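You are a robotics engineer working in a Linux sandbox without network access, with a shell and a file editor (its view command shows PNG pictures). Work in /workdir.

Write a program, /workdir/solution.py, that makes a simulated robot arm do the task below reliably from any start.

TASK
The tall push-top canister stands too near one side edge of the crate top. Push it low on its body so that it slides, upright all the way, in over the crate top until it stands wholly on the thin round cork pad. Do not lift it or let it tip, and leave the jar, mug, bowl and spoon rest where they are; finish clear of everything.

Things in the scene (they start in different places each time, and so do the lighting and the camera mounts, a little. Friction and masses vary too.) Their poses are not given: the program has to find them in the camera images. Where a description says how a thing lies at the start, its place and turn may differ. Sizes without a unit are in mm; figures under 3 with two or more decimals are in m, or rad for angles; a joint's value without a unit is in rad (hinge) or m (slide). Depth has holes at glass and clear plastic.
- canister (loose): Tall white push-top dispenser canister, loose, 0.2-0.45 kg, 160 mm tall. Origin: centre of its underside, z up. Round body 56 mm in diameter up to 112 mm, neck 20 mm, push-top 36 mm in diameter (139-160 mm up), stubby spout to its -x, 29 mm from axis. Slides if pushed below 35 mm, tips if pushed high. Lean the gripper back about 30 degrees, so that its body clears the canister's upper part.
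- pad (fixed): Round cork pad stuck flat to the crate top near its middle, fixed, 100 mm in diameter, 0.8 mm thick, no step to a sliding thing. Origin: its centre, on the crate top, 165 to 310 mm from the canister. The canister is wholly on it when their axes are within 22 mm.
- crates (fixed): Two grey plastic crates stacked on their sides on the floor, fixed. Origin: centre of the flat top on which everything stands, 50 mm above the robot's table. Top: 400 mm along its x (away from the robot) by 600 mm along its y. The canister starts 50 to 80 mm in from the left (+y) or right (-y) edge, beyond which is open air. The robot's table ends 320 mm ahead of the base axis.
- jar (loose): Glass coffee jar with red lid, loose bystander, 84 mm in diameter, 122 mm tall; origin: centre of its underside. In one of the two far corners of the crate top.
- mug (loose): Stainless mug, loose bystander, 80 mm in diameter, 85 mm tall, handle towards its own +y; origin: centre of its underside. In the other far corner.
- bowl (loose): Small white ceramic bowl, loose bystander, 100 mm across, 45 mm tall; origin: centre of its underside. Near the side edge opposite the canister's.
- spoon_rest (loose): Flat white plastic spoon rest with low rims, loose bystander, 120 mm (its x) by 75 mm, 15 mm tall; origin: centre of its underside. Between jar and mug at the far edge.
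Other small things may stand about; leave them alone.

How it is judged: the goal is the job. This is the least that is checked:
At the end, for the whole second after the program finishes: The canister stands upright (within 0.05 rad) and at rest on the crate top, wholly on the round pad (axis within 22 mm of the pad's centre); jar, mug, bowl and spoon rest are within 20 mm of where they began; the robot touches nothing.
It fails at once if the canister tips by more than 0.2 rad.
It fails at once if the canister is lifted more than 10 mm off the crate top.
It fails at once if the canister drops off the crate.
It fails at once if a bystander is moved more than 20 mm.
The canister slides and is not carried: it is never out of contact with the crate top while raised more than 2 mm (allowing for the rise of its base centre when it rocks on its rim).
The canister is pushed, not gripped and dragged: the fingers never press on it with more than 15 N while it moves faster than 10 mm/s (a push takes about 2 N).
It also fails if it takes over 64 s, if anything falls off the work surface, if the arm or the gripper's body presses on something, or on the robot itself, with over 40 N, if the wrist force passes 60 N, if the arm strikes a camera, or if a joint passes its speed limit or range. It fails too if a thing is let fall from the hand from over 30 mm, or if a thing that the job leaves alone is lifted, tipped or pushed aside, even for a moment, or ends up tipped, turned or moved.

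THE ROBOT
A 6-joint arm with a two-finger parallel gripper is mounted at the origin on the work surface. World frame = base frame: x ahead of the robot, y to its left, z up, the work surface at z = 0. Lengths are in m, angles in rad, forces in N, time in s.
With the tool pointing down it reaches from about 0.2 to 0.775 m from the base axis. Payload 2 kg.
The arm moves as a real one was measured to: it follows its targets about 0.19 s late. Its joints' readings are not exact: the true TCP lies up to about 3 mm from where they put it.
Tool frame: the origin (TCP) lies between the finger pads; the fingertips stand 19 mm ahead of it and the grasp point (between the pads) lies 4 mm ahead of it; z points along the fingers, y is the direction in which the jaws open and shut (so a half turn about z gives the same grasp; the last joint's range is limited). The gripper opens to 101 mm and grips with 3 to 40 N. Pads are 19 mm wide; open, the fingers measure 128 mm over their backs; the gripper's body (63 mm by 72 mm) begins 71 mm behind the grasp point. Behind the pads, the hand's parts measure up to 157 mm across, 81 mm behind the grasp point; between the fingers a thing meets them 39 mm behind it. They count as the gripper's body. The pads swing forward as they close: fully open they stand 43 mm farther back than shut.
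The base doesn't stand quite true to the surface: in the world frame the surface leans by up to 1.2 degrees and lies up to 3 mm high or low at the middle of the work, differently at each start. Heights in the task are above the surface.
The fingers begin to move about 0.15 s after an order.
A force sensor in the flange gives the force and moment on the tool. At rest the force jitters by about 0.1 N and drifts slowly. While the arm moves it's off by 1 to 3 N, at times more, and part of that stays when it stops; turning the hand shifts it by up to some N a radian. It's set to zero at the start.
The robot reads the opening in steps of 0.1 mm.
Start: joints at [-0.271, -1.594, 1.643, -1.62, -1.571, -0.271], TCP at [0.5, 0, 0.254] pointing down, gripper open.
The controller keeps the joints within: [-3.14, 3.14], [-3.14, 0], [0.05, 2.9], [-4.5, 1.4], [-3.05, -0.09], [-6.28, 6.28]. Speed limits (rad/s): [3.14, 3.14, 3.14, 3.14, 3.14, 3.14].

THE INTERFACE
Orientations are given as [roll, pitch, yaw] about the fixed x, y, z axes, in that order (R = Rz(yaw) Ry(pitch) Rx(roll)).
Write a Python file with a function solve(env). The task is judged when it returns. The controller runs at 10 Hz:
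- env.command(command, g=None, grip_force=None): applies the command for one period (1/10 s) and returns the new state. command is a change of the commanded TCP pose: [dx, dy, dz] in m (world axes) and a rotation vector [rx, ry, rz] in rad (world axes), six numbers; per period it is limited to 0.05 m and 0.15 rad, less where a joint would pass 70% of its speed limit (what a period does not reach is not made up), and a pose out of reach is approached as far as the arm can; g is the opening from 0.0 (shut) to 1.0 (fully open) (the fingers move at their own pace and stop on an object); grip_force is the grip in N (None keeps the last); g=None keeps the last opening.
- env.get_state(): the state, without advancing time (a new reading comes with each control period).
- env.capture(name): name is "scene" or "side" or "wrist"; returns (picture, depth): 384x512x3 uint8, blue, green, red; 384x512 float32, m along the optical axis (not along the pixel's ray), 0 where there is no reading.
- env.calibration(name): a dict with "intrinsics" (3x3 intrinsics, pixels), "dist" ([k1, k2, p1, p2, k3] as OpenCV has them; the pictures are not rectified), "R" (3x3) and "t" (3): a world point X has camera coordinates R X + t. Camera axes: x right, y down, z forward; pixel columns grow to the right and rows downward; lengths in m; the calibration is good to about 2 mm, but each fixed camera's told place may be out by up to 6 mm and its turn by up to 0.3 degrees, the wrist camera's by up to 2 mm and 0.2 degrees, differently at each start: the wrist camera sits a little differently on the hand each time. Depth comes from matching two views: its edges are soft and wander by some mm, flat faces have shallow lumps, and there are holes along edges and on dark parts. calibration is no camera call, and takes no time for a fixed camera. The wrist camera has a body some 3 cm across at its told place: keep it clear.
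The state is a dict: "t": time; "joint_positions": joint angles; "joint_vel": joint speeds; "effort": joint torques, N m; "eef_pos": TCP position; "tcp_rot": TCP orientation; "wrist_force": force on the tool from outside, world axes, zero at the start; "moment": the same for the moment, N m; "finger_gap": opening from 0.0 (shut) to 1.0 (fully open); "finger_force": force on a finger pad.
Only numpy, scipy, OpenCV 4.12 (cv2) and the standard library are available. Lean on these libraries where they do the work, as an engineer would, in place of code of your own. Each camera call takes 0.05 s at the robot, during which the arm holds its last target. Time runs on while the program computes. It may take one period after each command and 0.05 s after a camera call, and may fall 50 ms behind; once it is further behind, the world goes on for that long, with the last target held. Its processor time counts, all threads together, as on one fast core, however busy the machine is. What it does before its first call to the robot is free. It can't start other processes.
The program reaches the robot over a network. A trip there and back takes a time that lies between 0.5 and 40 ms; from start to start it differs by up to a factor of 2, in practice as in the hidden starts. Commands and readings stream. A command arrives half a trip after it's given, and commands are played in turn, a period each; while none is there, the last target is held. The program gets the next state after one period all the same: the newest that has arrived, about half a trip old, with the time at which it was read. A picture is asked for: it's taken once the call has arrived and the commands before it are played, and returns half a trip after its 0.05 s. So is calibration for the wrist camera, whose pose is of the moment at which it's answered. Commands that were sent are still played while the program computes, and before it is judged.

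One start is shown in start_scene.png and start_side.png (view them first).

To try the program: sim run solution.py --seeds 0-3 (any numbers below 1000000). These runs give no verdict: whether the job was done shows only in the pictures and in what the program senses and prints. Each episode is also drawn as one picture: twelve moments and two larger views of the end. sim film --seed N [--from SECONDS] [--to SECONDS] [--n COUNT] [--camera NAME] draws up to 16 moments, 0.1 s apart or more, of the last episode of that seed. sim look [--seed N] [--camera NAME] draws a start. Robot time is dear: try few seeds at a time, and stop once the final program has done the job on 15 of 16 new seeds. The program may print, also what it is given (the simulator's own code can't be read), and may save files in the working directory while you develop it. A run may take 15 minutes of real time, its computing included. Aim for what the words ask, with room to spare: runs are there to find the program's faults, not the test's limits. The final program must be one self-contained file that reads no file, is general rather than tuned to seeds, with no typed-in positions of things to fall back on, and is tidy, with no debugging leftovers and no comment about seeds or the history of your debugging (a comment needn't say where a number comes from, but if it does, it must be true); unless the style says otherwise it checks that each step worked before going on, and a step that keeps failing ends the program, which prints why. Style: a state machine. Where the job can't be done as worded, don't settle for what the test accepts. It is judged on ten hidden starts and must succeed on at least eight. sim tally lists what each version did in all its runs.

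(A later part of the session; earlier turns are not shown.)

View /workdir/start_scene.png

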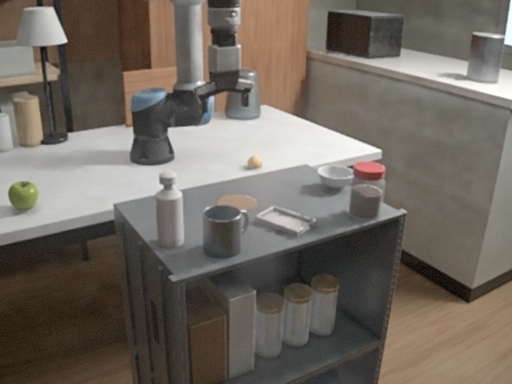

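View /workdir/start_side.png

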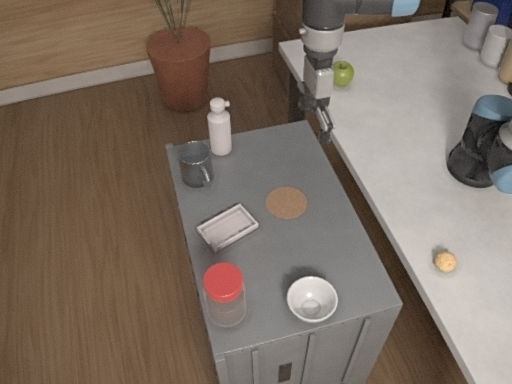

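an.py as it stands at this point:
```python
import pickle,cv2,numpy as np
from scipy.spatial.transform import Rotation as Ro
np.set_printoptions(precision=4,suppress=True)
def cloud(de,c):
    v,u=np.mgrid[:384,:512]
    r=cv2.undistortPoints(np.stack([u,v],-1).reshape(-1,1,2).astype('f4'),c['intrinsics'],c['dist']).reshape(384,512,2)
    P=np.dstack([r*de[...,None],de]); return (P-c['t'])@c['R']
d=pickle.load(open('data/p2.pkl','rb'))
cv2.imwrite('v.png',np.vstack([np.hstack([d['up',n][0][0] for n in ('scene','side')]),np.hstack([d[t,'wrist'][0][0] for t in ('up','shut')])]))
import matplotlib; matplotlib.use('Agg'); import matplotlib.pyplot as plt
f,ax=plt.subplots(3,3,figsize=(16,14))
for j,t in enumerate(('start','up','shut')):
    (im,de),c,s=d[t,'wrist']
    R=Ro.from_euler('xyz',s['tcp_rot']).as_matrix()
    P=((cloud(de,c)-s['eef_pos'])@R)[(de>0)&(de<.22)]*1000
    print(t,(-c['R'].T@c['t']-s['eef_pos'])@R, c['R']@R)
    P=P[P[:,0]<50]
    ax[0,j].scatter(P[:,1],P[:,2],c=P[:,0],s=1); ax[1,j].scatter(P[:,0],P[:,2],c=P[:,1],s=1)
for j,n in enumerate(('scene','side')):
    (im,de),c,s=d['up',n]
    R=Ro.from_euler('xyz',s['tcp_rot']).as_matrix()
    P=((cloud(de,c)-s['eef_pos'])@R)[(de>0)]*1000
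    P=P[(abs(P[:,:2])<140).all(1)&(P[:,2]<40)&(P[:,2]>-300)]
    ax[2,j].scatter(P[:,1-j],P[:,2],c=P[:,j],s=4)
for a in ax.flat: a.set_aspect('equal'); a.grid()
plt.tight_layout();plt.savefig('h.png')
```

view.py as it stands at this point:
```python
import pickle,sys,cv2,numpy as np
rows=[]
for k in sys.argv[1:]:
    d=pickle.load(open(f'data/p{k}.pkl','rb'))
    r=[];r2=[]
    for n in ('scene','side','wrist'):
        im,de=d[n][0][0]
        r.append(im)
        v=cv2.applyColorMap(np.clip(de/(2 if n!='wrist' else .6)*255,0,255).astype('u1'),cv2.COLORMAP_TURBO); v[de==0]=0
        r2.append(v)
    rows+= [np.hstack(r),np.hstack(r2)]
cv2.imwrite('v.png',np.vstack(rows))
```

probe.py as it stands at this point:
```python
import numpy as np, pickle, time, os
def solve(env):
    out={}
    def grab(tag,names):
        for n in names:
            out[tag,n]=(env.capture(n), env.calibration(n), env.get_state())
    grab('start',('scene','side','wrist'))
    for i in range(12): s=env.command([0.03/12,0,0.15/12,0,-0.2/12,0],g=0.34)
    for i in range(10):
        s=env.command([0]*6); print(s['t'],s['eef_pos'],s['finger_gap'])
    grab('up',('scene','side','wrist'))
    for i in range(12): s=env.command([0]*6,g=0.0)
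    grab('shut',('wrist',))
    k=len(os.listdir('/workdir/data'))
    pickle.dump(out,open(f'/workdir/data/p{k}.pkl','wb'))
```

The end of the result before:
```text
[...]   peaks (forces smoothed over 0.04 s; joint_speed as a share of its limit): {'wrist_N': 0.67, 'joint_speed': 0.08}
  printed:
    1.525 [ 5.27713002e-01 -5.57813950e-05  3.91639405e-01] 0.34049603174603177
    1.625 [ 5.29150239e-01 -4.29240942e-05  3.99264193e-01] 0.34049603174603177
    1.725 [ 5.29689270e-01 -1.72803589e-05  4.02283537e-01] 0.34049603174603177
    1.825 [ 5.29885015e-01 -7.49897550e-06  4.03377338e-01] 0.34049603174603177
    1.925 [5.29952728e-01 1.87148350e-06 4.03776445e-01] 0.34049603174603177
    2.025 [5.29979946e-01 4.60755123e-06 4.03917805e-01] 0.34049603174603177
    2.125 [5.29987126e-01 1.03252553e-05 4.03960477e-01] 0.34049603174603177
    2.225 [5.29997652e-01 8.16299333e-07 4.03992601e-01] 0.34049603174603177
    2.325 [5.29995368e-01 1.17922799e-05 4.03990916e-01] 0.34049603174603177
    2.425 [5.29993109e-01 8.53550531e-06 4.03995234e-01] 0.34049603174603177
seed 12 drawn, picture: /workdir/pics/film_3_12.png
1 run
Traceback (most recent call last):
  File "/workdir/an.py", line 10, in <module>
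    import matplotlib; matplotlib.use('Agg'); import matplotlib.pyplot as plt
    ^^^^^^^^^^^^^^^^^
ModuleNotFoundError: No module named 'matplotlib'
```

```bash
cd /workdir; python3 - <<'E'
s=open('an.py').read()
s=s[:s.index('import matplotlib')]+'''
def sc(x,y,c,xr=(-100,100),yr=(-150,50),k=2.5):
    im=np.full((500,500,3),255,'u1')
    for g in range(-300,300,10):
        col=(150,)*3 if g%50==0 else (230,)*3
        cv2.line(im,(int((g-xr[0])*k),0),(int((g-xr[0])*k),500),col); cv2.line(im,(0,int((g-yr[0])*k)),(500,int((g-yr[0])*k)),col)
    cc=cv2.applyColorMap(np.clip(c*2+128,0,255).astype('u1')[:,None],cv2.COLORMAP_TURBO)[:,0]
    u=((x-xr[0])*k).astype(int);v=((y-yr[0])*k).astype(int);m=(u>=0)&(u<499)&(v>=0)&(v<499)
    for a in (0,1):
      for b in (0,1): im[v[m]+a,u[m]+b]=cc[m]
    return im
A=[];B=[];C=[]
for j,t in enumerate(('start','up','shut')):
    (im,de),c,s=d[t,'wrist']
    R=Ro.from_euler('xyz',s['tcp_rot']).as_matrix()
    P=((cloud(de,c)-s['eef_pos'])@R)[(de>0)&(de<.22)]*1000
    print(t,(-c['R'].T@c['t']-s['eef_pos'])@R, c['R']@R)
    P=P[P[:,0]<50]
    A.append(sc(P[:,1],P[:,2],P[:,0]));B.append(sc(P[:,0],P[:,2],P[:,1]))
for j,n in ((0,'scene'),(1,'scene'),(1,'side')):
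    (im,de),c,s=d['up',n]
    R=Ro.from_euler('xyz',s['tcp_rot']).as_matrix()
    P=((cloud(de,c)-s['eef_pos'])@R)[(de>0)]*1000
    P=P[(abs(P[:,:2])<140).all(1)&(P[:,2]<40)&(P[:,2]>-300)]
    C.append(sc(P[:,1-j],P[:,2],P[:,j],(-200,200),(-350,50),1.25))
cv2.imwrite('h.png',np.vstack([np.hstack(x) for x in (A,B,C)]))
'''
open('an.py','w').write(s)
E
python3 an.py
```

View /workdir/v.png

View /workdir/h.png

```text
start [ 0.0926 -0.014  -0.1544] [[ 0.0002  1.      0.0003]
 [-0.9144  0.0004 -0.4049]
 [-0.4049 -0.0002  0.9144]]
up [ 0.0926 -0.014  -0.1544] [[ 0.0002  1.      0.0003]
 [-0.9144  0.0003 -0.4049]
 [-0.4049 -0.0002  0.9144]]
shut [ 0.0926 -0.014  -0.1544] [[ 0.0002  1.      0.0003]
 [-0.9144  0.0003 -0.4049]
 [-0.4049 -0.0002  0.9144]]
```

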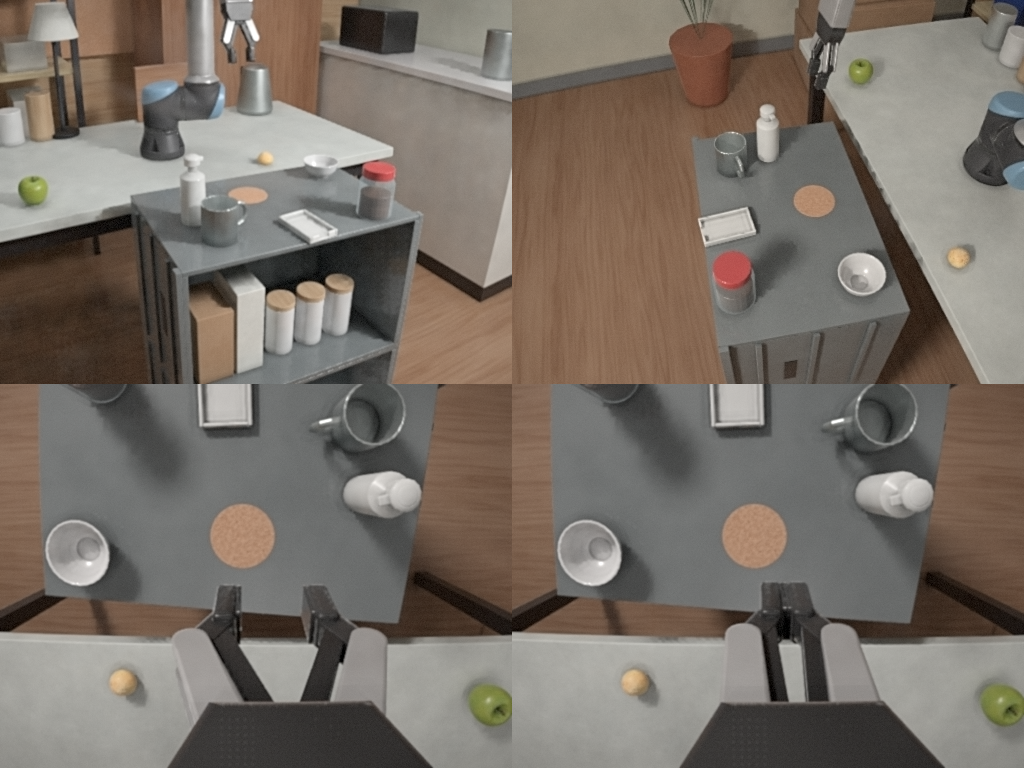

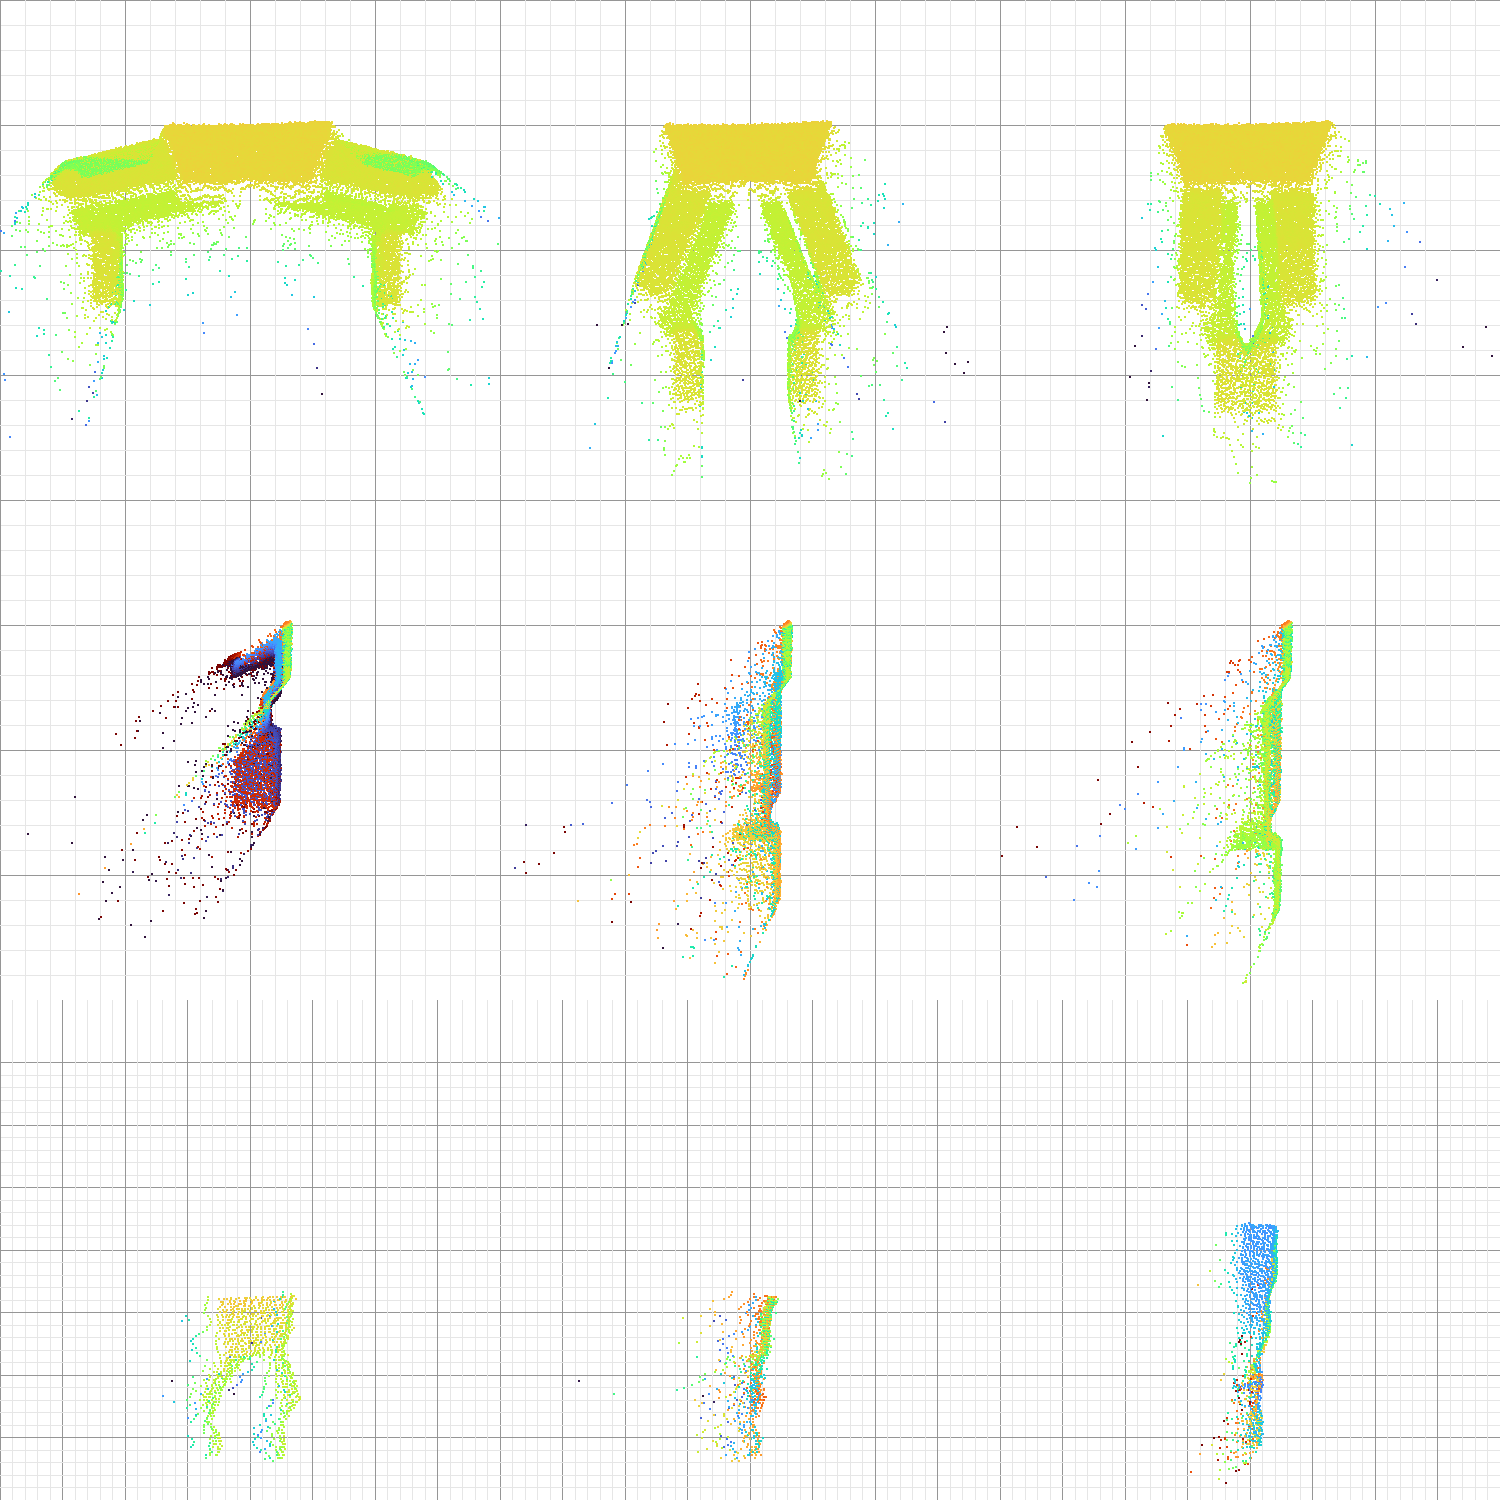

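```bash
cd /workdir; cat > an2.py <<'E'
exec(open('an.py').read().split("d=pickle")[0])
exec('def sc'+open('an.py').read().split("def sc")[1].split('A=[]')[0])
from scipy.optimize import least_squares
from scipy.spatial import cKDTree
def plane(P):
    Q=P[(abs(P[:,2]-.05)<.025)&(np.hypot(P[:,0],P[:,1])<.95)]
    w=np.array([0,0,np.median(Q[:,2])]);A=np.c_[Q[:,:2],np.ones(len(Q))]
    for t in (.015,.008,.005,.004):
        m=abs(A@w-Q[:,2])<t; w=np.linalg.lstsq(A[m],Q[m,2],rcond=None)[0]
    return w,Q[m],np.std((A@w-Q[:,2])[m])
views=[]
for k in (0,1):
    d=pickle.load(open(f'data/p{k}.pkl','rb'))
    for n in ('scene','side','wrist'): views.append((k,n,d[n][0][0],d[n][1]))
d=pickle.load(open('data/p2.pkl','rb'))
for n in ('scene','side','wrist'): views.append((2,n,d['up',n][0],d['up',n][1]))
T=[];S=[]
for k,n,(im,de),c in views:
    P=cloud(de,c)[de>0]; w,Q,sd=plane(P)
    h=P[:,2]-P[:,:2]@w[:2]-w[2]
    m=(P[:,0]>.33)&(P[:,0]<.85)&(abs(P[:,1])<.4)&(h>-.01)&(h<.18)
    P=P[m];h=h[m]
    top=P[h>.137]; g=np.median(top[:,:2],0)
    B=P[(h>.02)&(h<.1)&(np.linalg.norm(P[:,:2]-g,axis=1)<.045)]
    nrm=w[:2]
    xy=P[:,:2]+h[:,None]*w[:2]; Bm=(h>.02)&(h<.1)&(np.linalg.norm(P[:,:2]-g,axis=1)<.05)
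    f=least_squares(lambda c:np.linalg.norm(xy[Bm]-c,axis=1)-.028,g,loss='cauchy',f_scale=.002).x
    print(k,n,w,'h@.55',w@[.55,0,1],'sd',sd,len(top),g,f,Bm.sum(), np.round(cv2.minAreaRect(Q[Q[:,0]>.33,:2].astype('f4'))[0],3))
    o=np.argsort(h)
    T.append(sc(-P[o,1]*1000,-P[o,0]*1000,h[o]*750-60,(-350,0),(-900,0),500/700))
    r=np.linalg.norm(xy-f,axis=1)
    if n=='wrist': S.append(sc(r*1000,-h*1000,h*0,(-50,0),(-180,0),2.5))
cv2.imwrite('h.png',np.vstack([np.hstack(T[i:i+3]+[S[i//3]]) for i in (0,3,6)]))
E
python3 an2.py
```

View /workdir/h.png

```text
0 scene [-0.0036  0.0125  0.0643] h@.55 0.062311217926643764 sd 0.0018700453385094718 86 [0.5754 0.1217] [0.5632 0.1293] 539 [ 0.595 -0.024]
0 side [-0.0058  0.0134  0.0516] h@.55 0.04839250008597531 sd 0.0019164987137651403 225 [0.566  0.1314] [0.5593 0.129 ] 563 [ 0.615 -0.014]
0 wrist [0.0059 0.014  0.0518] h@.55 0.05500752849931194 sd 0.0008667536954938844 3528 [0.5698 0.122 ] [0.5671 0.1297] 1704 [ 0.542 -0.013]
1 scene [-0.0097 -0.0019  0.0545] h@.55 0.049168657028587484 sd 0.001906975936884968 96 [ 0.4992 -0.179 ] [ 0.4848 -0.1765] 659 [0.609 0.085]
1 side [-0.0163 -0.002   0.0638] h@.55 0.054824085517620906 sd 0.0019169322955646397 96 [ 0.4915 -0.1561] [ 0.4844 -0.1697] 489 [0.616 0.008]
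1 wrist [-0.0112  0.      0.0568] h@.55 0.050623718303602336 sd 0.0008699579736048855 1924 [ 0.4918 -0.1595] [ 0.4839 -0.1701] 2598 [0.539 0.037]
2 scene [ 0.0117 -0.0144  0.0379] h@.55 0.0443358033461142 sd 0.0018754820692738535 111 [ 0.6052 -0.1568] [ 0.598  -0.1551] 720 [0.58  0.059]
2 side [ 0.0137 -0.0121  0.0465] h@.55 0.05403288887332172 sd 0.001907006125969209 112 [ 0.5951 -0.1406] [ 0.5977 -0.1576] 462 [ 0.592 -0.129]
2 wrist [ 0.0196 -0.0083  0.0406] h@.55 0.05138511800629462 sd 0.001134501333784862 993 [ 0.5937 -0.1495] [ 0.5979 -0.1578] 723 [0.591 0.046]
```

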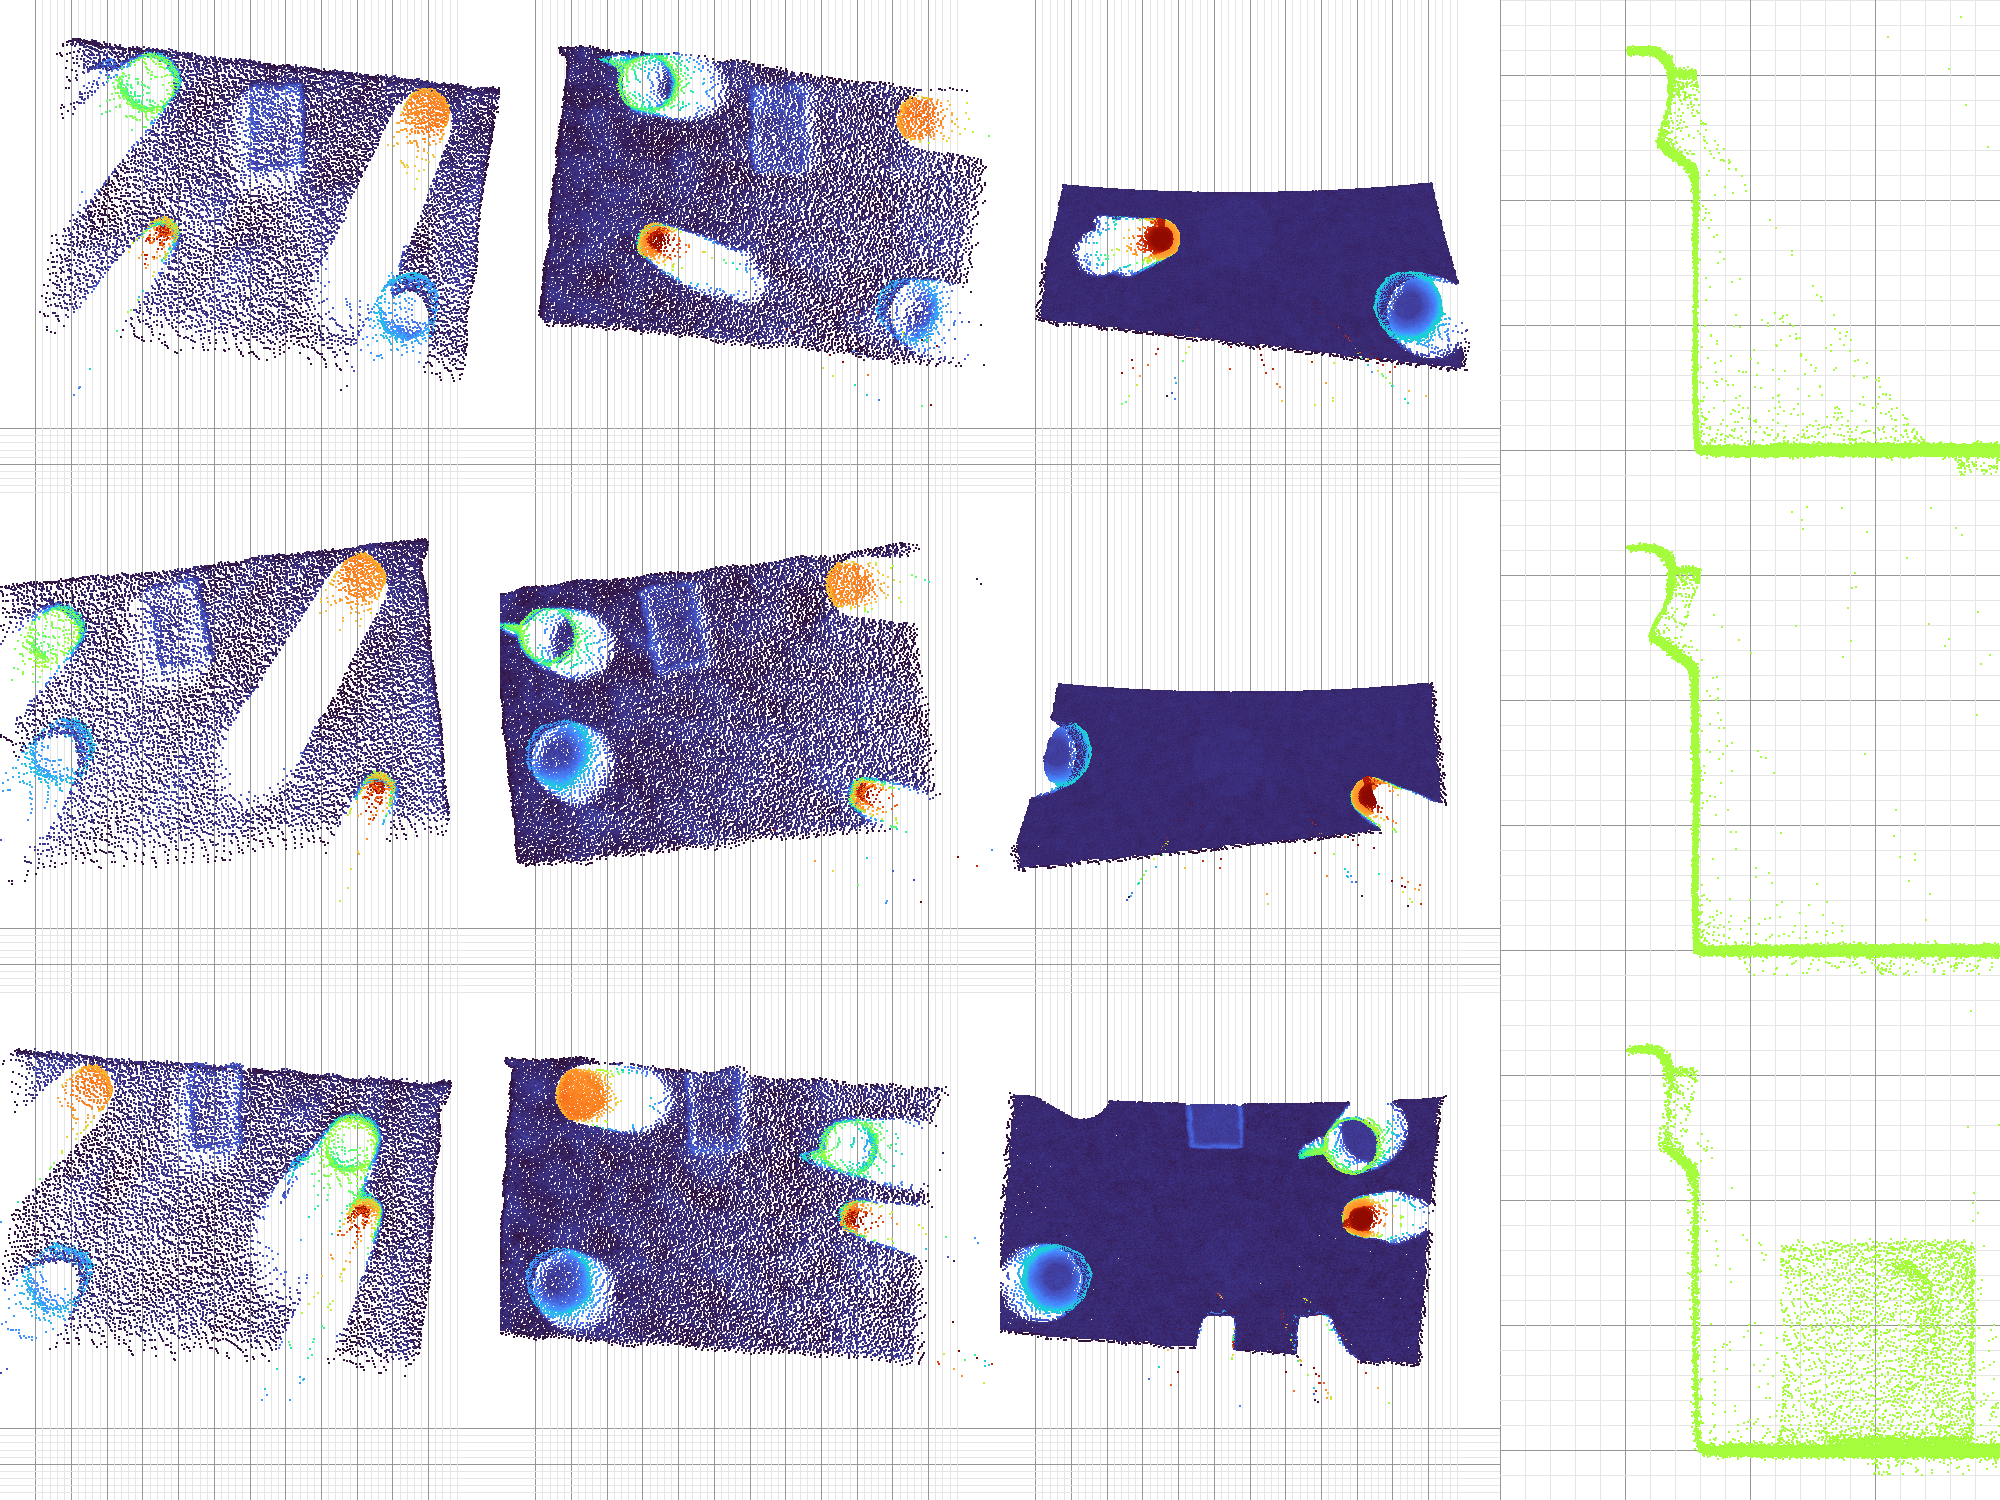

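```bash
cd /workdir; cat > solution.py <<'E'
"""Push the canister across the crate top onto the cork pad.

The hand leans back and pushes low with both fingertips. They are held apart, but
by less than the canister's diameter, so the canister centres itself between them
and cannot be gripped.

    SURVEY -> INSPECT -> PLAN -> APPROACH -> PUSH -> RETREAT -> VERIFY -> done
                          ^---------------------------------------'

Lengths are in m, angles in rad; "height" is measured from the crate top.
"""
from dataclasses import dataclass

import cv2
import numpy as np
from scipy.optimize import least_squares
from scipy.spatial import cKDTree
from scipy.spatial.transform import Rotation

# The things.
CRATE_TOP_Z = 0.050
CRATE_AREA = 0.400 * 0.600
PAD_RADIUS = 0.050
CAN_RADIUS = 0.028
CAN_HEIGHT = 0.160
CAN_PROFILE = np.array([(0.028, 0.0), (0.028, 0.112), (0.012, 0.123), (0.018, 0.139),
                        (0.018, 0.153), (0.013, 0.160), (0.0, 0.160)])  # radius, height

# The robot.
PERIOD = 0.1
FULL_OPENING = 0.101
SHOULDER_Z, WRIST_OFFSET, WRIST_LINK, WRIST_TO_TCP = 0.1625, 0.1333, 0.0997, 0.314
MAX_SPAN = 0.795  # shoulder to first wrist joint, with the elbow still bent

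# The hand while it pushes.
GAP = 0.034
TIP_AHEAD = 0.015  # of the TCP, at this gap
TIP_HALF_WIDTH = 0.0095
HAND_BOXES = np.array([  # tool frame: lowest corner, highest corner
    [(-0.012, -0.031, -0.015), (0.012, 0.031, TIP_AHEAD)],
    [(-0.015, -0.046, -0.080), (0.015, 0.046, -0.015)],
    [(-0.036, -0.040, -0.220), (0.036, 0.040, -0.067)]])
LEAN = np.radians(30)
CONTACT_HEIGHT = 0.019
PUSH_HEIGHT = CONTACT_HEIGHT + TIP_AHEAD * np.cos(LEAN) - TIP_HALF_WIDTH * np.sin(LEAN)
SEAT = (TIP_AHEAD * np.sin(LEAN) + TIP_HALF_WIDTH * np.cos(LEAN)
        + np.sqrt(CAN_RADIUS ** 2 - (GAP / 2) ** 2))  # TCP to the seated canister's axis

# The job.
STANDOFF = 0.020
SIGHT_HEIGHT = 0.060
HOVER_HEIGHT = 0.210
LEG_LENGTH = 0.060
BENDS = (0.0, 0.15, -0.15, 0.3, -0.3, 0.45, -0.45, 0.6, -0.6)
GOOD_CLEARANCE, MIN_CLEARANCE = 0.025, 0.008
TRAVEL_SPEED, DESCENT_SPEED, PUSH_SPEED, CONTACT_SPEED = 0.20, 0.09, 0.035, 0.018
TURN_SPEED = 0.7
FORCE_LIMIT = 10.0
SEAT_TOLERANCE = 0.012
GOOD_OFFSET, MAX_OFFSET = 0.010, 0.017
MAX_LOOKS = 3
MAX_PUSHES = 3
LAST_PUSH_START = 42.0  # s


class Failure(Exception):
    """The job cannot go on."""


class Setback(Exception):
    """A step did not work, but may be tried again."""


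def unit(angle):
    return np.array([np.cos(angle), np.sin(angle)])


def hand_rotation(heading, lean):
    """Fingers down and leaning towards the heading, with the camera on the leading side."""
    return Rotation.from_euler("xyz", [np.pi, -lean, heading])


# ---------------------------------------------------------------- perception

@dataclass
class Surface:
    """The crate top: z = slope . (x, y) + level."""
    slope: np.ndarray
    level: float

    def point(self, xy, height):
        return np.array([*xy, self.slope @ xy + self.level + height])

    def flatten(self, points):
        """World points as (x, y of the foot on the surface, height)."""
        height = points[..., 2:] - (points[..., :2] @ self.slope)[..., None] - self.level
        return np.concatenate([points[..., :2] + height * self.slope, height], axis=-1)


@dataclass
class View:
    """A picture, the world point of each pixel (NaN without depth) and the camera's place."""
    picture: np.ndarray
    points: np.ndarray
    origin: np.ndarray


class Cameras:
    def __init__(self, env):
        self.env = env
        self.rays = {}

    def view(self, name):
        picture, depth = self.env.capture(name)
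        cal = self.env.calibration(name)
        if name not in self.rays:
            rows, cols = np.indices(depth.shape, dtype=np.float32)
            pixels = np.dstack([cols, rows]).reshape(-1, 1, 2)
            plane = cv2.undistortPoints(pixels, cal["intrinsics"], cal["dist"])
            self.rays[name] = np.dstack([plane.reshape(*depth.shape, 2), np.ones_like(depth)])
        origin = -cal["R"].T @ cal["t"]
        local = self.rays[name] * np.where(depth > 0, depth, np.nan)[..., None]
        return View(picture, local @ cal["R"] + origin, origin)


def largest_blob(mask):
    count, labels, stats, _ = cv2.connectedComponentsWithStats(mask.astype(np.uint8))
    if count < 2:
        return np.zeros(mask.shape, bool)
    return labels == 1 + np.argmax(stats[1:, cv2.CC_STAT_AREA])


def fit_surface(view):
    """The crate top's plane and the points on it."""
    points = view.points[::2, ::2]
    points = points[largest_blob(np.abs(points[..., 2] - CRATE_TOP_Z) < 0.025)]
    if len(points) < 500:
        raise Setback("the crate top is not in sight")
    design = np.c_[points[:, :2], np.ones(len(points))]
    plane = np.array([0.0, 0.0, np.median(points[:, 2])])
    for band in (0.015, 0.008, 0.005, 0.003):
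        on = np.abs(design @ plane - points[:, 2]) < band
        plane = np.linalg.lstsq(design[on], points[on, 2], rcond=None)[0]
    return Surface(plane[:2], plane[2]), points[on]


def find_crate_centre(views):
    seen = np.vstack([fit_surface(view)[1][:, :2] for view in views])
    centre, size, _ = cv2.minAreaRect(seen.astype(np.float32))
    if not 0.7 < size[0] * size[1] / CRATE_AREA < 1.4:
        raise Setback("the surface in sight is not the size of the crate top")
    return np.array(centre)


def find_pad(view, surface):
    """Centre of the cork pad, fitted to as much of its outline as shows."""
    on_top = np.abs(surface.flatten(view.points)[..., 2]) < 0.005
    blue, green, red = cv2.split(cv2.GaussianBlur(view.picture.astype(np.float32), (3, 3), 0))
    warmth = (red - blue) / (red + green + blue + 1)
    if not on_top.any():
        raise Setback("the crate top is not in sight")
    grey = np.median(warmth[on_top])
    pad = largest_blob(on_top & (warmth > grey + 0.06))
    if not pad.any():
        raise Setback("the pad is not in sight")
    pad = largest_blob(on_top & (warmth > (grey + np.median(warmth[pad])) / 2))
    rim = cv2.morphologyEx(pad.astype(np.uint8), cv2.MORPH_GRADIENT, np.ones((3, 3))) > 0
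    hull = cv2.convexHull(cv2.findNonZero(pad.astype(np.uint8)))
    outline = cv2.polylines(np.zeros(pad.shape, np.uint8), [hull], True, 1, 3) > 0
    rays = view.points[rim & outline & on_top] - view.origin
    drop = -surface.flatten(view.origin)[2] / (rays[:, 2] - rays[:, :2] @ surface.slope)
    edge = view.origin[:2] + rays[:, :2] * drop[:, None]
    fit = least_squares(lambda c: np.linalg.norm(edge - c, axis=1) - PAD_RADIUS,
                        edge.mean(axis=0), loss="cauchy", f_scale=0.002)
    spokes = edge[np.abs(fit.fun) < 0.004] - fit.x
    sectors = np.unique(np.floor(np.degrees(np.arctan2(spokes[:, 1], spokes[:, 0])) / 10))
    if len(sectors) < 18:
        raise Setback("less than half of the pad's outline shows")
    return fit.x


def profile_distance(axis, points):
    """Distance of flattened points from an upright canister standing at axis."""
    section = np.c_[np.linalg.norm(points[:, :2] - axis, axis=1), points[:, 2]]
    edges = np.diff(CAN_PROFILE, axis=0)
    offsets = section[:, None] - CAN_PROFILE[:-1]
    along = np.clip((offsets * edges).sum(axis=2) / (edges ** 2).sum(axis=1), 0, 1)
    return np.linalg.norm(offsets - along[..., None] * edges, axis=2).min(axis=1)


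def fit_canister(points, guess):
    """Axis of the upright canister near guess, from flattened points."""
    points = points[(np.linalg.norm(points[:, :2] - guess, axis=1) < CAN_RADIUS + 0.02)
                    & (points[:, 2] > 0.015) & (points[:, 2] < CAN_HEIGHT + 0.01)]
    if len(points) < 150:
        raise Setback("the canister is not where it should be")
    points = points[::len(points) // 1000 + 1]
    axis = guess
    for scale in (0.005, 0.0015):
        axis = least_squares(profile_distance, axis, args=(points,),
                             loss="cauchy", f_scale=scale).x
    if np.mean(profile_distance(axis, points) < 0.003) < 0.6:
        raise Setback("what is in sight does not match an upright canister")
    return axis


def find_canister(view, surface, crate_centre):
    """Only the canister reaches its height: start from the densest patch up there."""
    points = surface.flatten(view.points).reshape(-1, 3)
    points = points[np.linalg.norm(points[:, :2] - crate_centre, axis=1) < 0.37]
    top = points[np.abs(points[:, 2] - CAN_HEIGHT) < 0.012, :2]
    if len(top) < 50:
        raise Setback("no upright canister is in sight")
    patch = max(cKDTree(top).query_ball_point(top[::len(top) // 100 + 1], 0.02), key=len)
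    return fit_canister(points, top[patch].mean(axis=0))


def find_obstacles(view, surface, canister):
    """World points that fill all else on the crate top, from what shows down to the surface."""
    flat = surface.flatten(view.points)
    raised = (flat[..., 2] > 0.007) & (flat[..., 2] < HOVER_HEIGHT)
    own = raised & (np.linalg.norm(flat[..., :2] - canister, axis=2) < CAN_RADIUS + 0.006)
    points = flat[raised & (cv2.dilate(own.astype(np.uint8), np.ones((9, 9))) == 0)]
    # Soft depth edges scatter points through the air; real surfaces are dense.
    points = points[cKDTree(points).query(points, k=[8])[0][:, 0] < 0.005]
    cell = np.array([0.003, 0.003, 0.010])
    tops = np.unique(np.round(points / cell), axis=0)
    filled = np.vstack([tops[tops[:, 2] >= down] - (0, 0, down)
                        for down in range(int(HOVER_HEIGHT / cell[2]))])
    filled = np.unique(filled, axis=0) * cell
    filled[:, 2] += filled[:, :2] @ surface.slope + surface.level
    return filled


# ------------------------------------------------------------------ planning

def push_path(start, goal, bend):
    """Canister places (x, y, heading) along an arc that sets out bend off the straight line."""
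    chord = goal - start
    length = np.linalg.norm(chord)
    direction = np.arctan2(chord[1], chord[0])
    control = start + unit(direction + bend) * length / (2 * np.cos(bend))
    s = np.linspace(0, 1, int(length / 0.005) + 2)[:, None]
    places = (1 - s) ** 2 * start + 2 * s * (1 - s) * control + s ** 2 * goal
    tangents = (1 - s) * (control - start) + s * (goal - control)
    return np.c_[places, np.arctan2(tangents[:, 1], tangents[:, 0])]


def hand_pose(surface, place, back=0.0, height=PUSH_HEIGHT, lean=LEAN):
    """The hand's pose behind a canister place, drawn back from contact by back."""
    xy = place[:2] - (SEAT + back) * unit(place[2])
    return surface.point(xy, height), hand_rotation(place[2], lean)


def descent(surface, place):
    """Poses from upright above the canister's top to leaning just behind it."""
    return [hand_pose(surface, place, STANDOFF, height, lean) for height, lean in
            zip(np.linspace(HOVER_HEIGHT, SIGHT_HEIGHT, 7), np.linspace(0, LEAN, 7))]


def hand_distance(points, pose):
    position, rotation = pose
    local = ((points - position) @ rotation.as_matrix())[:, None]
    outside = local - np.clip(local, HAND_BOXES[:, 0], HAND_BOXES[:, 1])
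    return np.linalg.norm(outside, axis=2).min(axis=1)


def within_reach(pose):
    position, rotation = pose
    tool = rotation.apply([0, 0, 1])
    wrist = position - WRIST_TO_TCP * tool
    radius = np.hypot(*wrist[:2])
    if radius < 2 * WRIST_OFFSET:
        return False
    pan = np.arctan2(wrist[1], wrist[0]) - np.arcsin(WRIST_OFFSET / radius)
    sideways = np.array([-np.sin(pan), np.cos(pan), 0])
    link = np.cross(tool, sideways)
    joint = wrist - WRIST_LINK * link / np.linalg.norm(link) - WRIST_OFFSET * sideways
    return np.linalg.norm(joint - (0, 0, SHOULDER_Z)) < MAX_SPAN


def path_clearance(surface, path, obstacles):
    """Least gap from hand or canister to an obstacle; minus infinity if out of reach."""
    poses = [hand_pose(surface, place) for place in (*path[::3], path[-1])]
    for place in path[[0, -1]]:
        poses += [*descent(surface, place), hand_pose(surface, place, STANDOFF)]
    if not all(map(within_reach, poses)):
        return -np.inf
    gaps = cKDTree(path[:, :2]).query(obstacles[:, :2])[0]
    near = obstacles[gaps < 0.16]
    return min((gaps - CAN_RADIUS).min(initial=np.inf),
               *(hand_distance(near, pose).min(initial=np.inf) for pose in poses))


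def plan_push(surface, start, goal, obstacles):
    """The straightest path with good clearance, else the one with the most."""
    options = []
    for bend in BENDS:
        path = push_path(start, goal, bend)
        options.append((path_clearance(surface, path, obstacles), bend, path))
        if options[-1][0] >= GOOD_CLEARANCE:
            break
    return max(options, key=lambda option: option[0])


# -------------------------------------------------------------------- motion

class Arm:
    """Streams smooth moves and keeps track of the commanded pose."""

    def __init__(self, env):
        self.env = env
        self.state = env.get_state()
        self.target = self.pose()
        self.opening = 1.0

    def pose(self):
        return np.array(self.state["eef_pos"]), Rotation.from_euler("xyz", self.state["tcp_rot"])

    def force(self):
        return np.array(self.state["wrist_force"])

    def step(self, pose):
        shift = pose[0] - self.target[0]
        turn = (pose[1] * self.target[1].inv()).as_rotvec()
        self.state = self.env.command([*shift, *turn], g=self.opening)
        self.target = pose

    def settle(self):
        for _ in range(15):
            self.step(self.target)
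            if np.abs(self.state["joint_vel"]).max() < 0.006:
                break

    def follow(self, poses, speed, rest_force=None):
        """Move through poses and stop. Given rest_force, stop early on an unexpected load."""
        poses = [self.target, *poses]
        turns = [(b[1] * a[1].inv()).as_rotvec() for a, b in zip(poses, poses[1:])]
        shifts = np.diff([position for position, _ in poses], axis=0)
        times = np.cumsum([0, *np.maximum(np.linalg.norm(shifts, axis=1) / speed,
                                          np.linalg.norm(turns, axis=1) / TURN_SPEED) + 1e-6])
        steps = max(4, int(np.ceil(times[-1] / PERIOD)))
        for s in np.linspace(0, 1, steps + 1)[1:]:
            at = np.interp(times[-1] * s * s * (3 - 2 * s), times, np.arange(len(poses)))
            i = min(int(at), len(turns) - 1)
            self.step((poses[i][0] + (at - i) * shifts[i],
                       Rotation.from_rotvec((at - i) * turns[i]) * poses[i][1]))
            if rest_force is not None and np.linalg.norm(self.force() - rest_force) > FORCE_LIMIT:
                raise Setback("the hand met an unexpected force")
        self.settle()
        reached = self.pose()
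        if (np.linalg.norm(reached[0] - self.target[0]) > 0.003
                or (reached[1] * self.target[1].inv()).magnitude() > 0.02):
            self.target = reached
            raise Setback("the arm did not reach its target")


# ------------------------------------------------------------- state machine

class Job:
    """Each state does one step, checks it and returns the next state (None when done)."""

    def __init__(self, env):
        self.arm = Arm(env)
        self.cameras = Cameras(env)
        self.crate_centre = self.surface = self.obstacles = None
        self.canister = self.pad = self.path = None
        self.pushes = 0

    def run(self):
        after_setback = {self.approach: self.retreat, self.push: self.retreat}
        setbacks = {}
        state = self.survey
        while state:
            try:
                state = state()
            except Setback as setback:
                self.report(f"{state.__name__}: {setback}")
                setbacks[state] = setbacks.get(state, 0) + 1
                if state not in after_setback and setbacks[state] >= MAX_LOOKS:
                    raise Failure(f"{state.__name__} keeps failing: {setback}") from None
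                state = after_setback.get(state, state)

    def report(self, text):
        print(f"[{self.arm.state['t']:4.1f} s] {text}")

    def offset(self):
        return np.linalg.norm(self.canister - self.pad)

    def look_down(self, xy, height):
        """A wrist view from above xy, with the fingers open and out of the way."""
        self.arm.opening = 1.0
        self.arm.follow([(np.array([*xy, CRATE_TOP_Z + height]), hand_rotation(0, 0.22))],
                        TRAVEL_SPEED)
        return self.cameras.view("wrist")

    def sight_canister(self, expected):
        """Measure the canister, and the crate top's level, from close behind it."""
        view = self.cameras.view("wrist")
        points = view.points[::2, ::2].reshape(-1, 3)
        points = points[np.linalg.norm(points[:, :2] - expected, axis=1) < 0.10]
        heights = self.surface.flatten(points)[:, 2]
        heights = heights[np.abs(heights) < 0.010]
        if len(heights) < 200:
            raise Setback("the crate top is not at the expected level")
        self.surface.level += np.median(heights)
        points = points[hand_distance(points, self.arm.pose()) > 0.004]
        self.canister = fit_canister(self.surface.flatten(points), expected)
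        error = np.linalg.norm(self.canister - expected)
        if error > SEAT_TOLERANCE:
            raise Setback(f"the canister is {error * 1000:.0f} mm from its expected place")

    def survey(self):
        """Find the crate with the fixed cameras."""
        self.crate_centre = find_crate_centre([self.cameras.view(n) for n in ("scene", "side")])
        return self.inspect

    def inspect(self):
        """Measure everything on the crate top with the wrist camera."""
        view = self.look_down(self.crate_centre - (0.02, 0), 0.38)
        self.surface, _ = fit_surface(view)
        self.canister = find_canister(view, self.surface, self.crate_centre)
        self.pad = find_pad(view, self.surface)
        self.obstacles = find_obstacles(view, self.surface, self.canister)
        self.report(f"canister at {self.canister.round(3)}, pad at {self.pad.round(3)}")
        return self.plan

    def plan(self):
        """Choose a path. A canister that is on the pad, if off centre, may be left there."""
        if self.pushes >= MAX_PUSHES or self.arm.state["t"] > LAST_PUSH_START:
            obstacle = "no pushes or time are left"
        else:
            clearance, bend, self.path = plan_push(self.surface, self.canister, self.pad,
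                                                   self.obstacles)
            if clearance >= MIN_CLEARANCE:
                self.report(f"pushing {self.offset() * 1000:.0f} mm, bend {bend:.2f} rad, "
                            f"clearance {clearance * 1000:.0f} mm")
                self.pushes += 1
                return self.approach
            obstacle = "no push is both clear and within reach"
        if self.offset() <= MAX_OFFSET:
            return None
        raise Failure(f"the canister is {self.offset() * 1000:.0f} mm off and {obstacle}")

    def approach(self):
        """Bring the fingertips down behind the canister."""
        hover, *down = descent(self.surface, self.path[0])
        self.arm.opening = GAP / FULL_OPENING
        self.arm.follow([hover], TRAVEL_SPEED)
        if abs(self.arm.state["finger_gap"] * FULL_OPENING - GAP) > 0.003:
            raise Setback("the fingers did not reach the pushing gap")
        self.arm.follow(down, DESCENT_SPEED, self.arm.force())
        self.sight_canister(self.path[0, :2])
        # Start the path at the canister as seen from close by.
        fade = np.linspace(1, 0, len(self.path))[:, None]
        self.path[:, :2] += fade * (self.canister - self.path[0, :2])
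        self.arm.follow([hand_pose(self.surface, self.path[0], STANDOFF)], PUSH_SPEED,
                        self.arm.force())
        return self.push

    def push(self):
        """Push in short legs, checking after each that the canister sits between the tips."""
        rest_force = self.arm.force()
        seating, rest = self.path[:2], self.path[2:]
        legs = np.array_split(rest, int(self.offset() / LEG_LENGTH) + 1) if len(rest) else []
        for leg, speed in [(seating, CONTACT_SPEED)] + [(leg, PUSH_SPEED) for leg in legs]:
            self.arm.follow([hand_pose(self.surface, place) for place in leg], speed, rest_force)
            self.sight_canister(leg[-1, :2])
        return self.retreat

    def retreat(self):
        """Draw back from the canister and rise the way the hand came down."""
        position, rotation = self.arm.target
        if self.surface.flatten(position)[2] < HOVER_HEIGHT - 0.01:
            heading = rotation.as_euler("xyz")[2]
            place = np.array([*(position[:2] + SEAT * unit(heading)), heading])
            self.arm.follow([(position - (*(STANDOFF * unit(heading)), 0), rotation)], PUSH_SPEED)
            self.arm.follow([pose for pose in descent(self.surface, place)[::-1]
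                             if pose[0][2] > position[2]], DESCENT_SPEED)
        return self.verify

    def verify(self):
        """Measure canister and pad in one picture, with the hand well clear."""
        view = self.look_down(self.pad, 0.28)
        self.surface, _ = fit_surface(view)
        self.canister = find_canister(view, self.surface, self.crate_centre)
        self.pad = find_pad(view, self.surface)
        self.report(f"the canister is upright, {self.offset() * 1000:.1f} mm from the pad's centre")
        return None if self.offset() <= GOOD_OFFSET else self.plan


def solve(env):
    job = Job(env)
    try:
        job.run()
        job.report("done")
    except Failure as failure:
        job.report(f"giving up: {failure}")
E
cat > wrap.txt <<'E'


import pickle, os
_solve = solve
class Rec:
    def __init__(s, env): s.env=env; s.log=[]; s.caps=[]
    def command(s,*a,**k):
        st=s.env.command(*a,**k); s.log.append(st); return st
    def get_state(s): return s.env.get_state()
    def capture(s,n):
        r=s.env.capture(n); s.caps.append([n,r,None,s.env.get_state()]); return r
    def calibration(s,n):
        c=s.env.calibration(n); s.caps[-1][2]=c; return c
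_sight=Job.sight_canister
def sight(self,e):
    l=self.surface.level
    try: _sight(self,e)
    finally:
        h=self.arm.target[1].as_euler('xyz')[2]; d=self.canister-e
        self.report(f"  sight along {d@unit(h)*1e3:.1f} lat {d@unit(h+np.pi/2)*1e3:.1f} dlevel {(self.surface.level-l)*1e3:.1f} F {self.arm.force().round(1)}")
Job.sight_canister=sight
def solve(env):
    r=Rec(env)
    try: _solve(r)
    finally:
        for n in ('scene','side'): r.capture(n); r.calibration(n)
        k=len(os.listdir('/workdir/data')); print('dump',k)
        pickle.dump((r.caps,r.log),open(f'/workdir/data/r{k}.pkl','wb'))
E
cat > off.py <<'E'
import pickle,time,numpy as np,cv2
from solution import *
class Fake:
    def __init__(s,cap,cal): s.a=cap;s.b=cal
    def capture(s,n): return s.a
    def calibration(s,n): return s.b
def V(cap,cal): return Cameras(Fake(cap,cal)).view('x')
if __name__=='__main__':
  for k in (0,1):
    d=pickle.load(open(f'data/p{k}.pkl','rb'))
    vs=[V(d[n][0][0],d[n][1]) for n in ('scene','side','wrist')]
    c=find_crate_centre(vs[:2]); s,_=fit_surface(vs[2]); print(c,find_canister(vs[2],s,c),find_pad(vs[2],s))
  d=pickle.load(open('data/p2.pkl','rb'))
  vs=[V(*d['up',n][:2]) for n in ('scene','side','wrist')]
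  t=time.time();c=find_crate_centre(vs[:2]); s,_=fit_surface(vs[2]); can=find_canister(vs[2],s,c);pad=find_pad(vs[2],s);print(c,can,pad,time.time()-t)
  ob=find_obstacles(vs[2],s,can);print(len(ob),time.time()-t)
  for b in BENDS: print(b,path_clearance(s,push_path(can,pad,b),ob),time.time()-t)
  # hand vs canister during descent and push
  th=np.linspace(0,6.28,90); cyl=np.array([s.point(can+0.029*unit(a),h) for a in th for h in np.arange(.03,.161,.005)])
  pl=push_path(can,pad,0)[0]
  print([round(hand_distance(cyl,p).min(),3) for p in descent(s,pl)],hand_distance(cyl[cyl[:,2]>.1],hand_pose(s,pl)).min(),SEAT,PUSH_HEIGHT)
E
python3 off.py
```

```text
[ 0.61308479 -0.02226165] [0.567539   0.12963751] [0.57711291 0.02234362]
[0.61578739 0.04546854] [ 0.48413402 -0.17007926] [0.53637542 0.03069136]
[0.57995147 0.05735606] [ 0.59785963 -0.15756195] [0.53153257 0.02526679] 0.057886362075805664
5319 0.09430074691772461
0.0 0.013970889301814754 0.10729312896728516
0.15 0.010310432716760014 0.1198427677154541
-0.15 0.01053795148340711 0.13237667083740234
0.3 0.0038374676592997856 0.14507579803466797
-0.3 0.006083056031662245 0.15797710418701172
0.45 0.0 0.17096757888793945
-0.45 0.0 0.18489694595336914
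0.6 0.0 0.19774436950683594
-0.6 0.0 0.21156930923461914
[np.float64(0.039), np.float64(0.019), np.float64(0.015), np.float64(0.014), np.float64(0.013), np.float64(0.012), np.float64(0.011)] 0.004100715996407708 0.03797583679723915 0.02724038105676658
```

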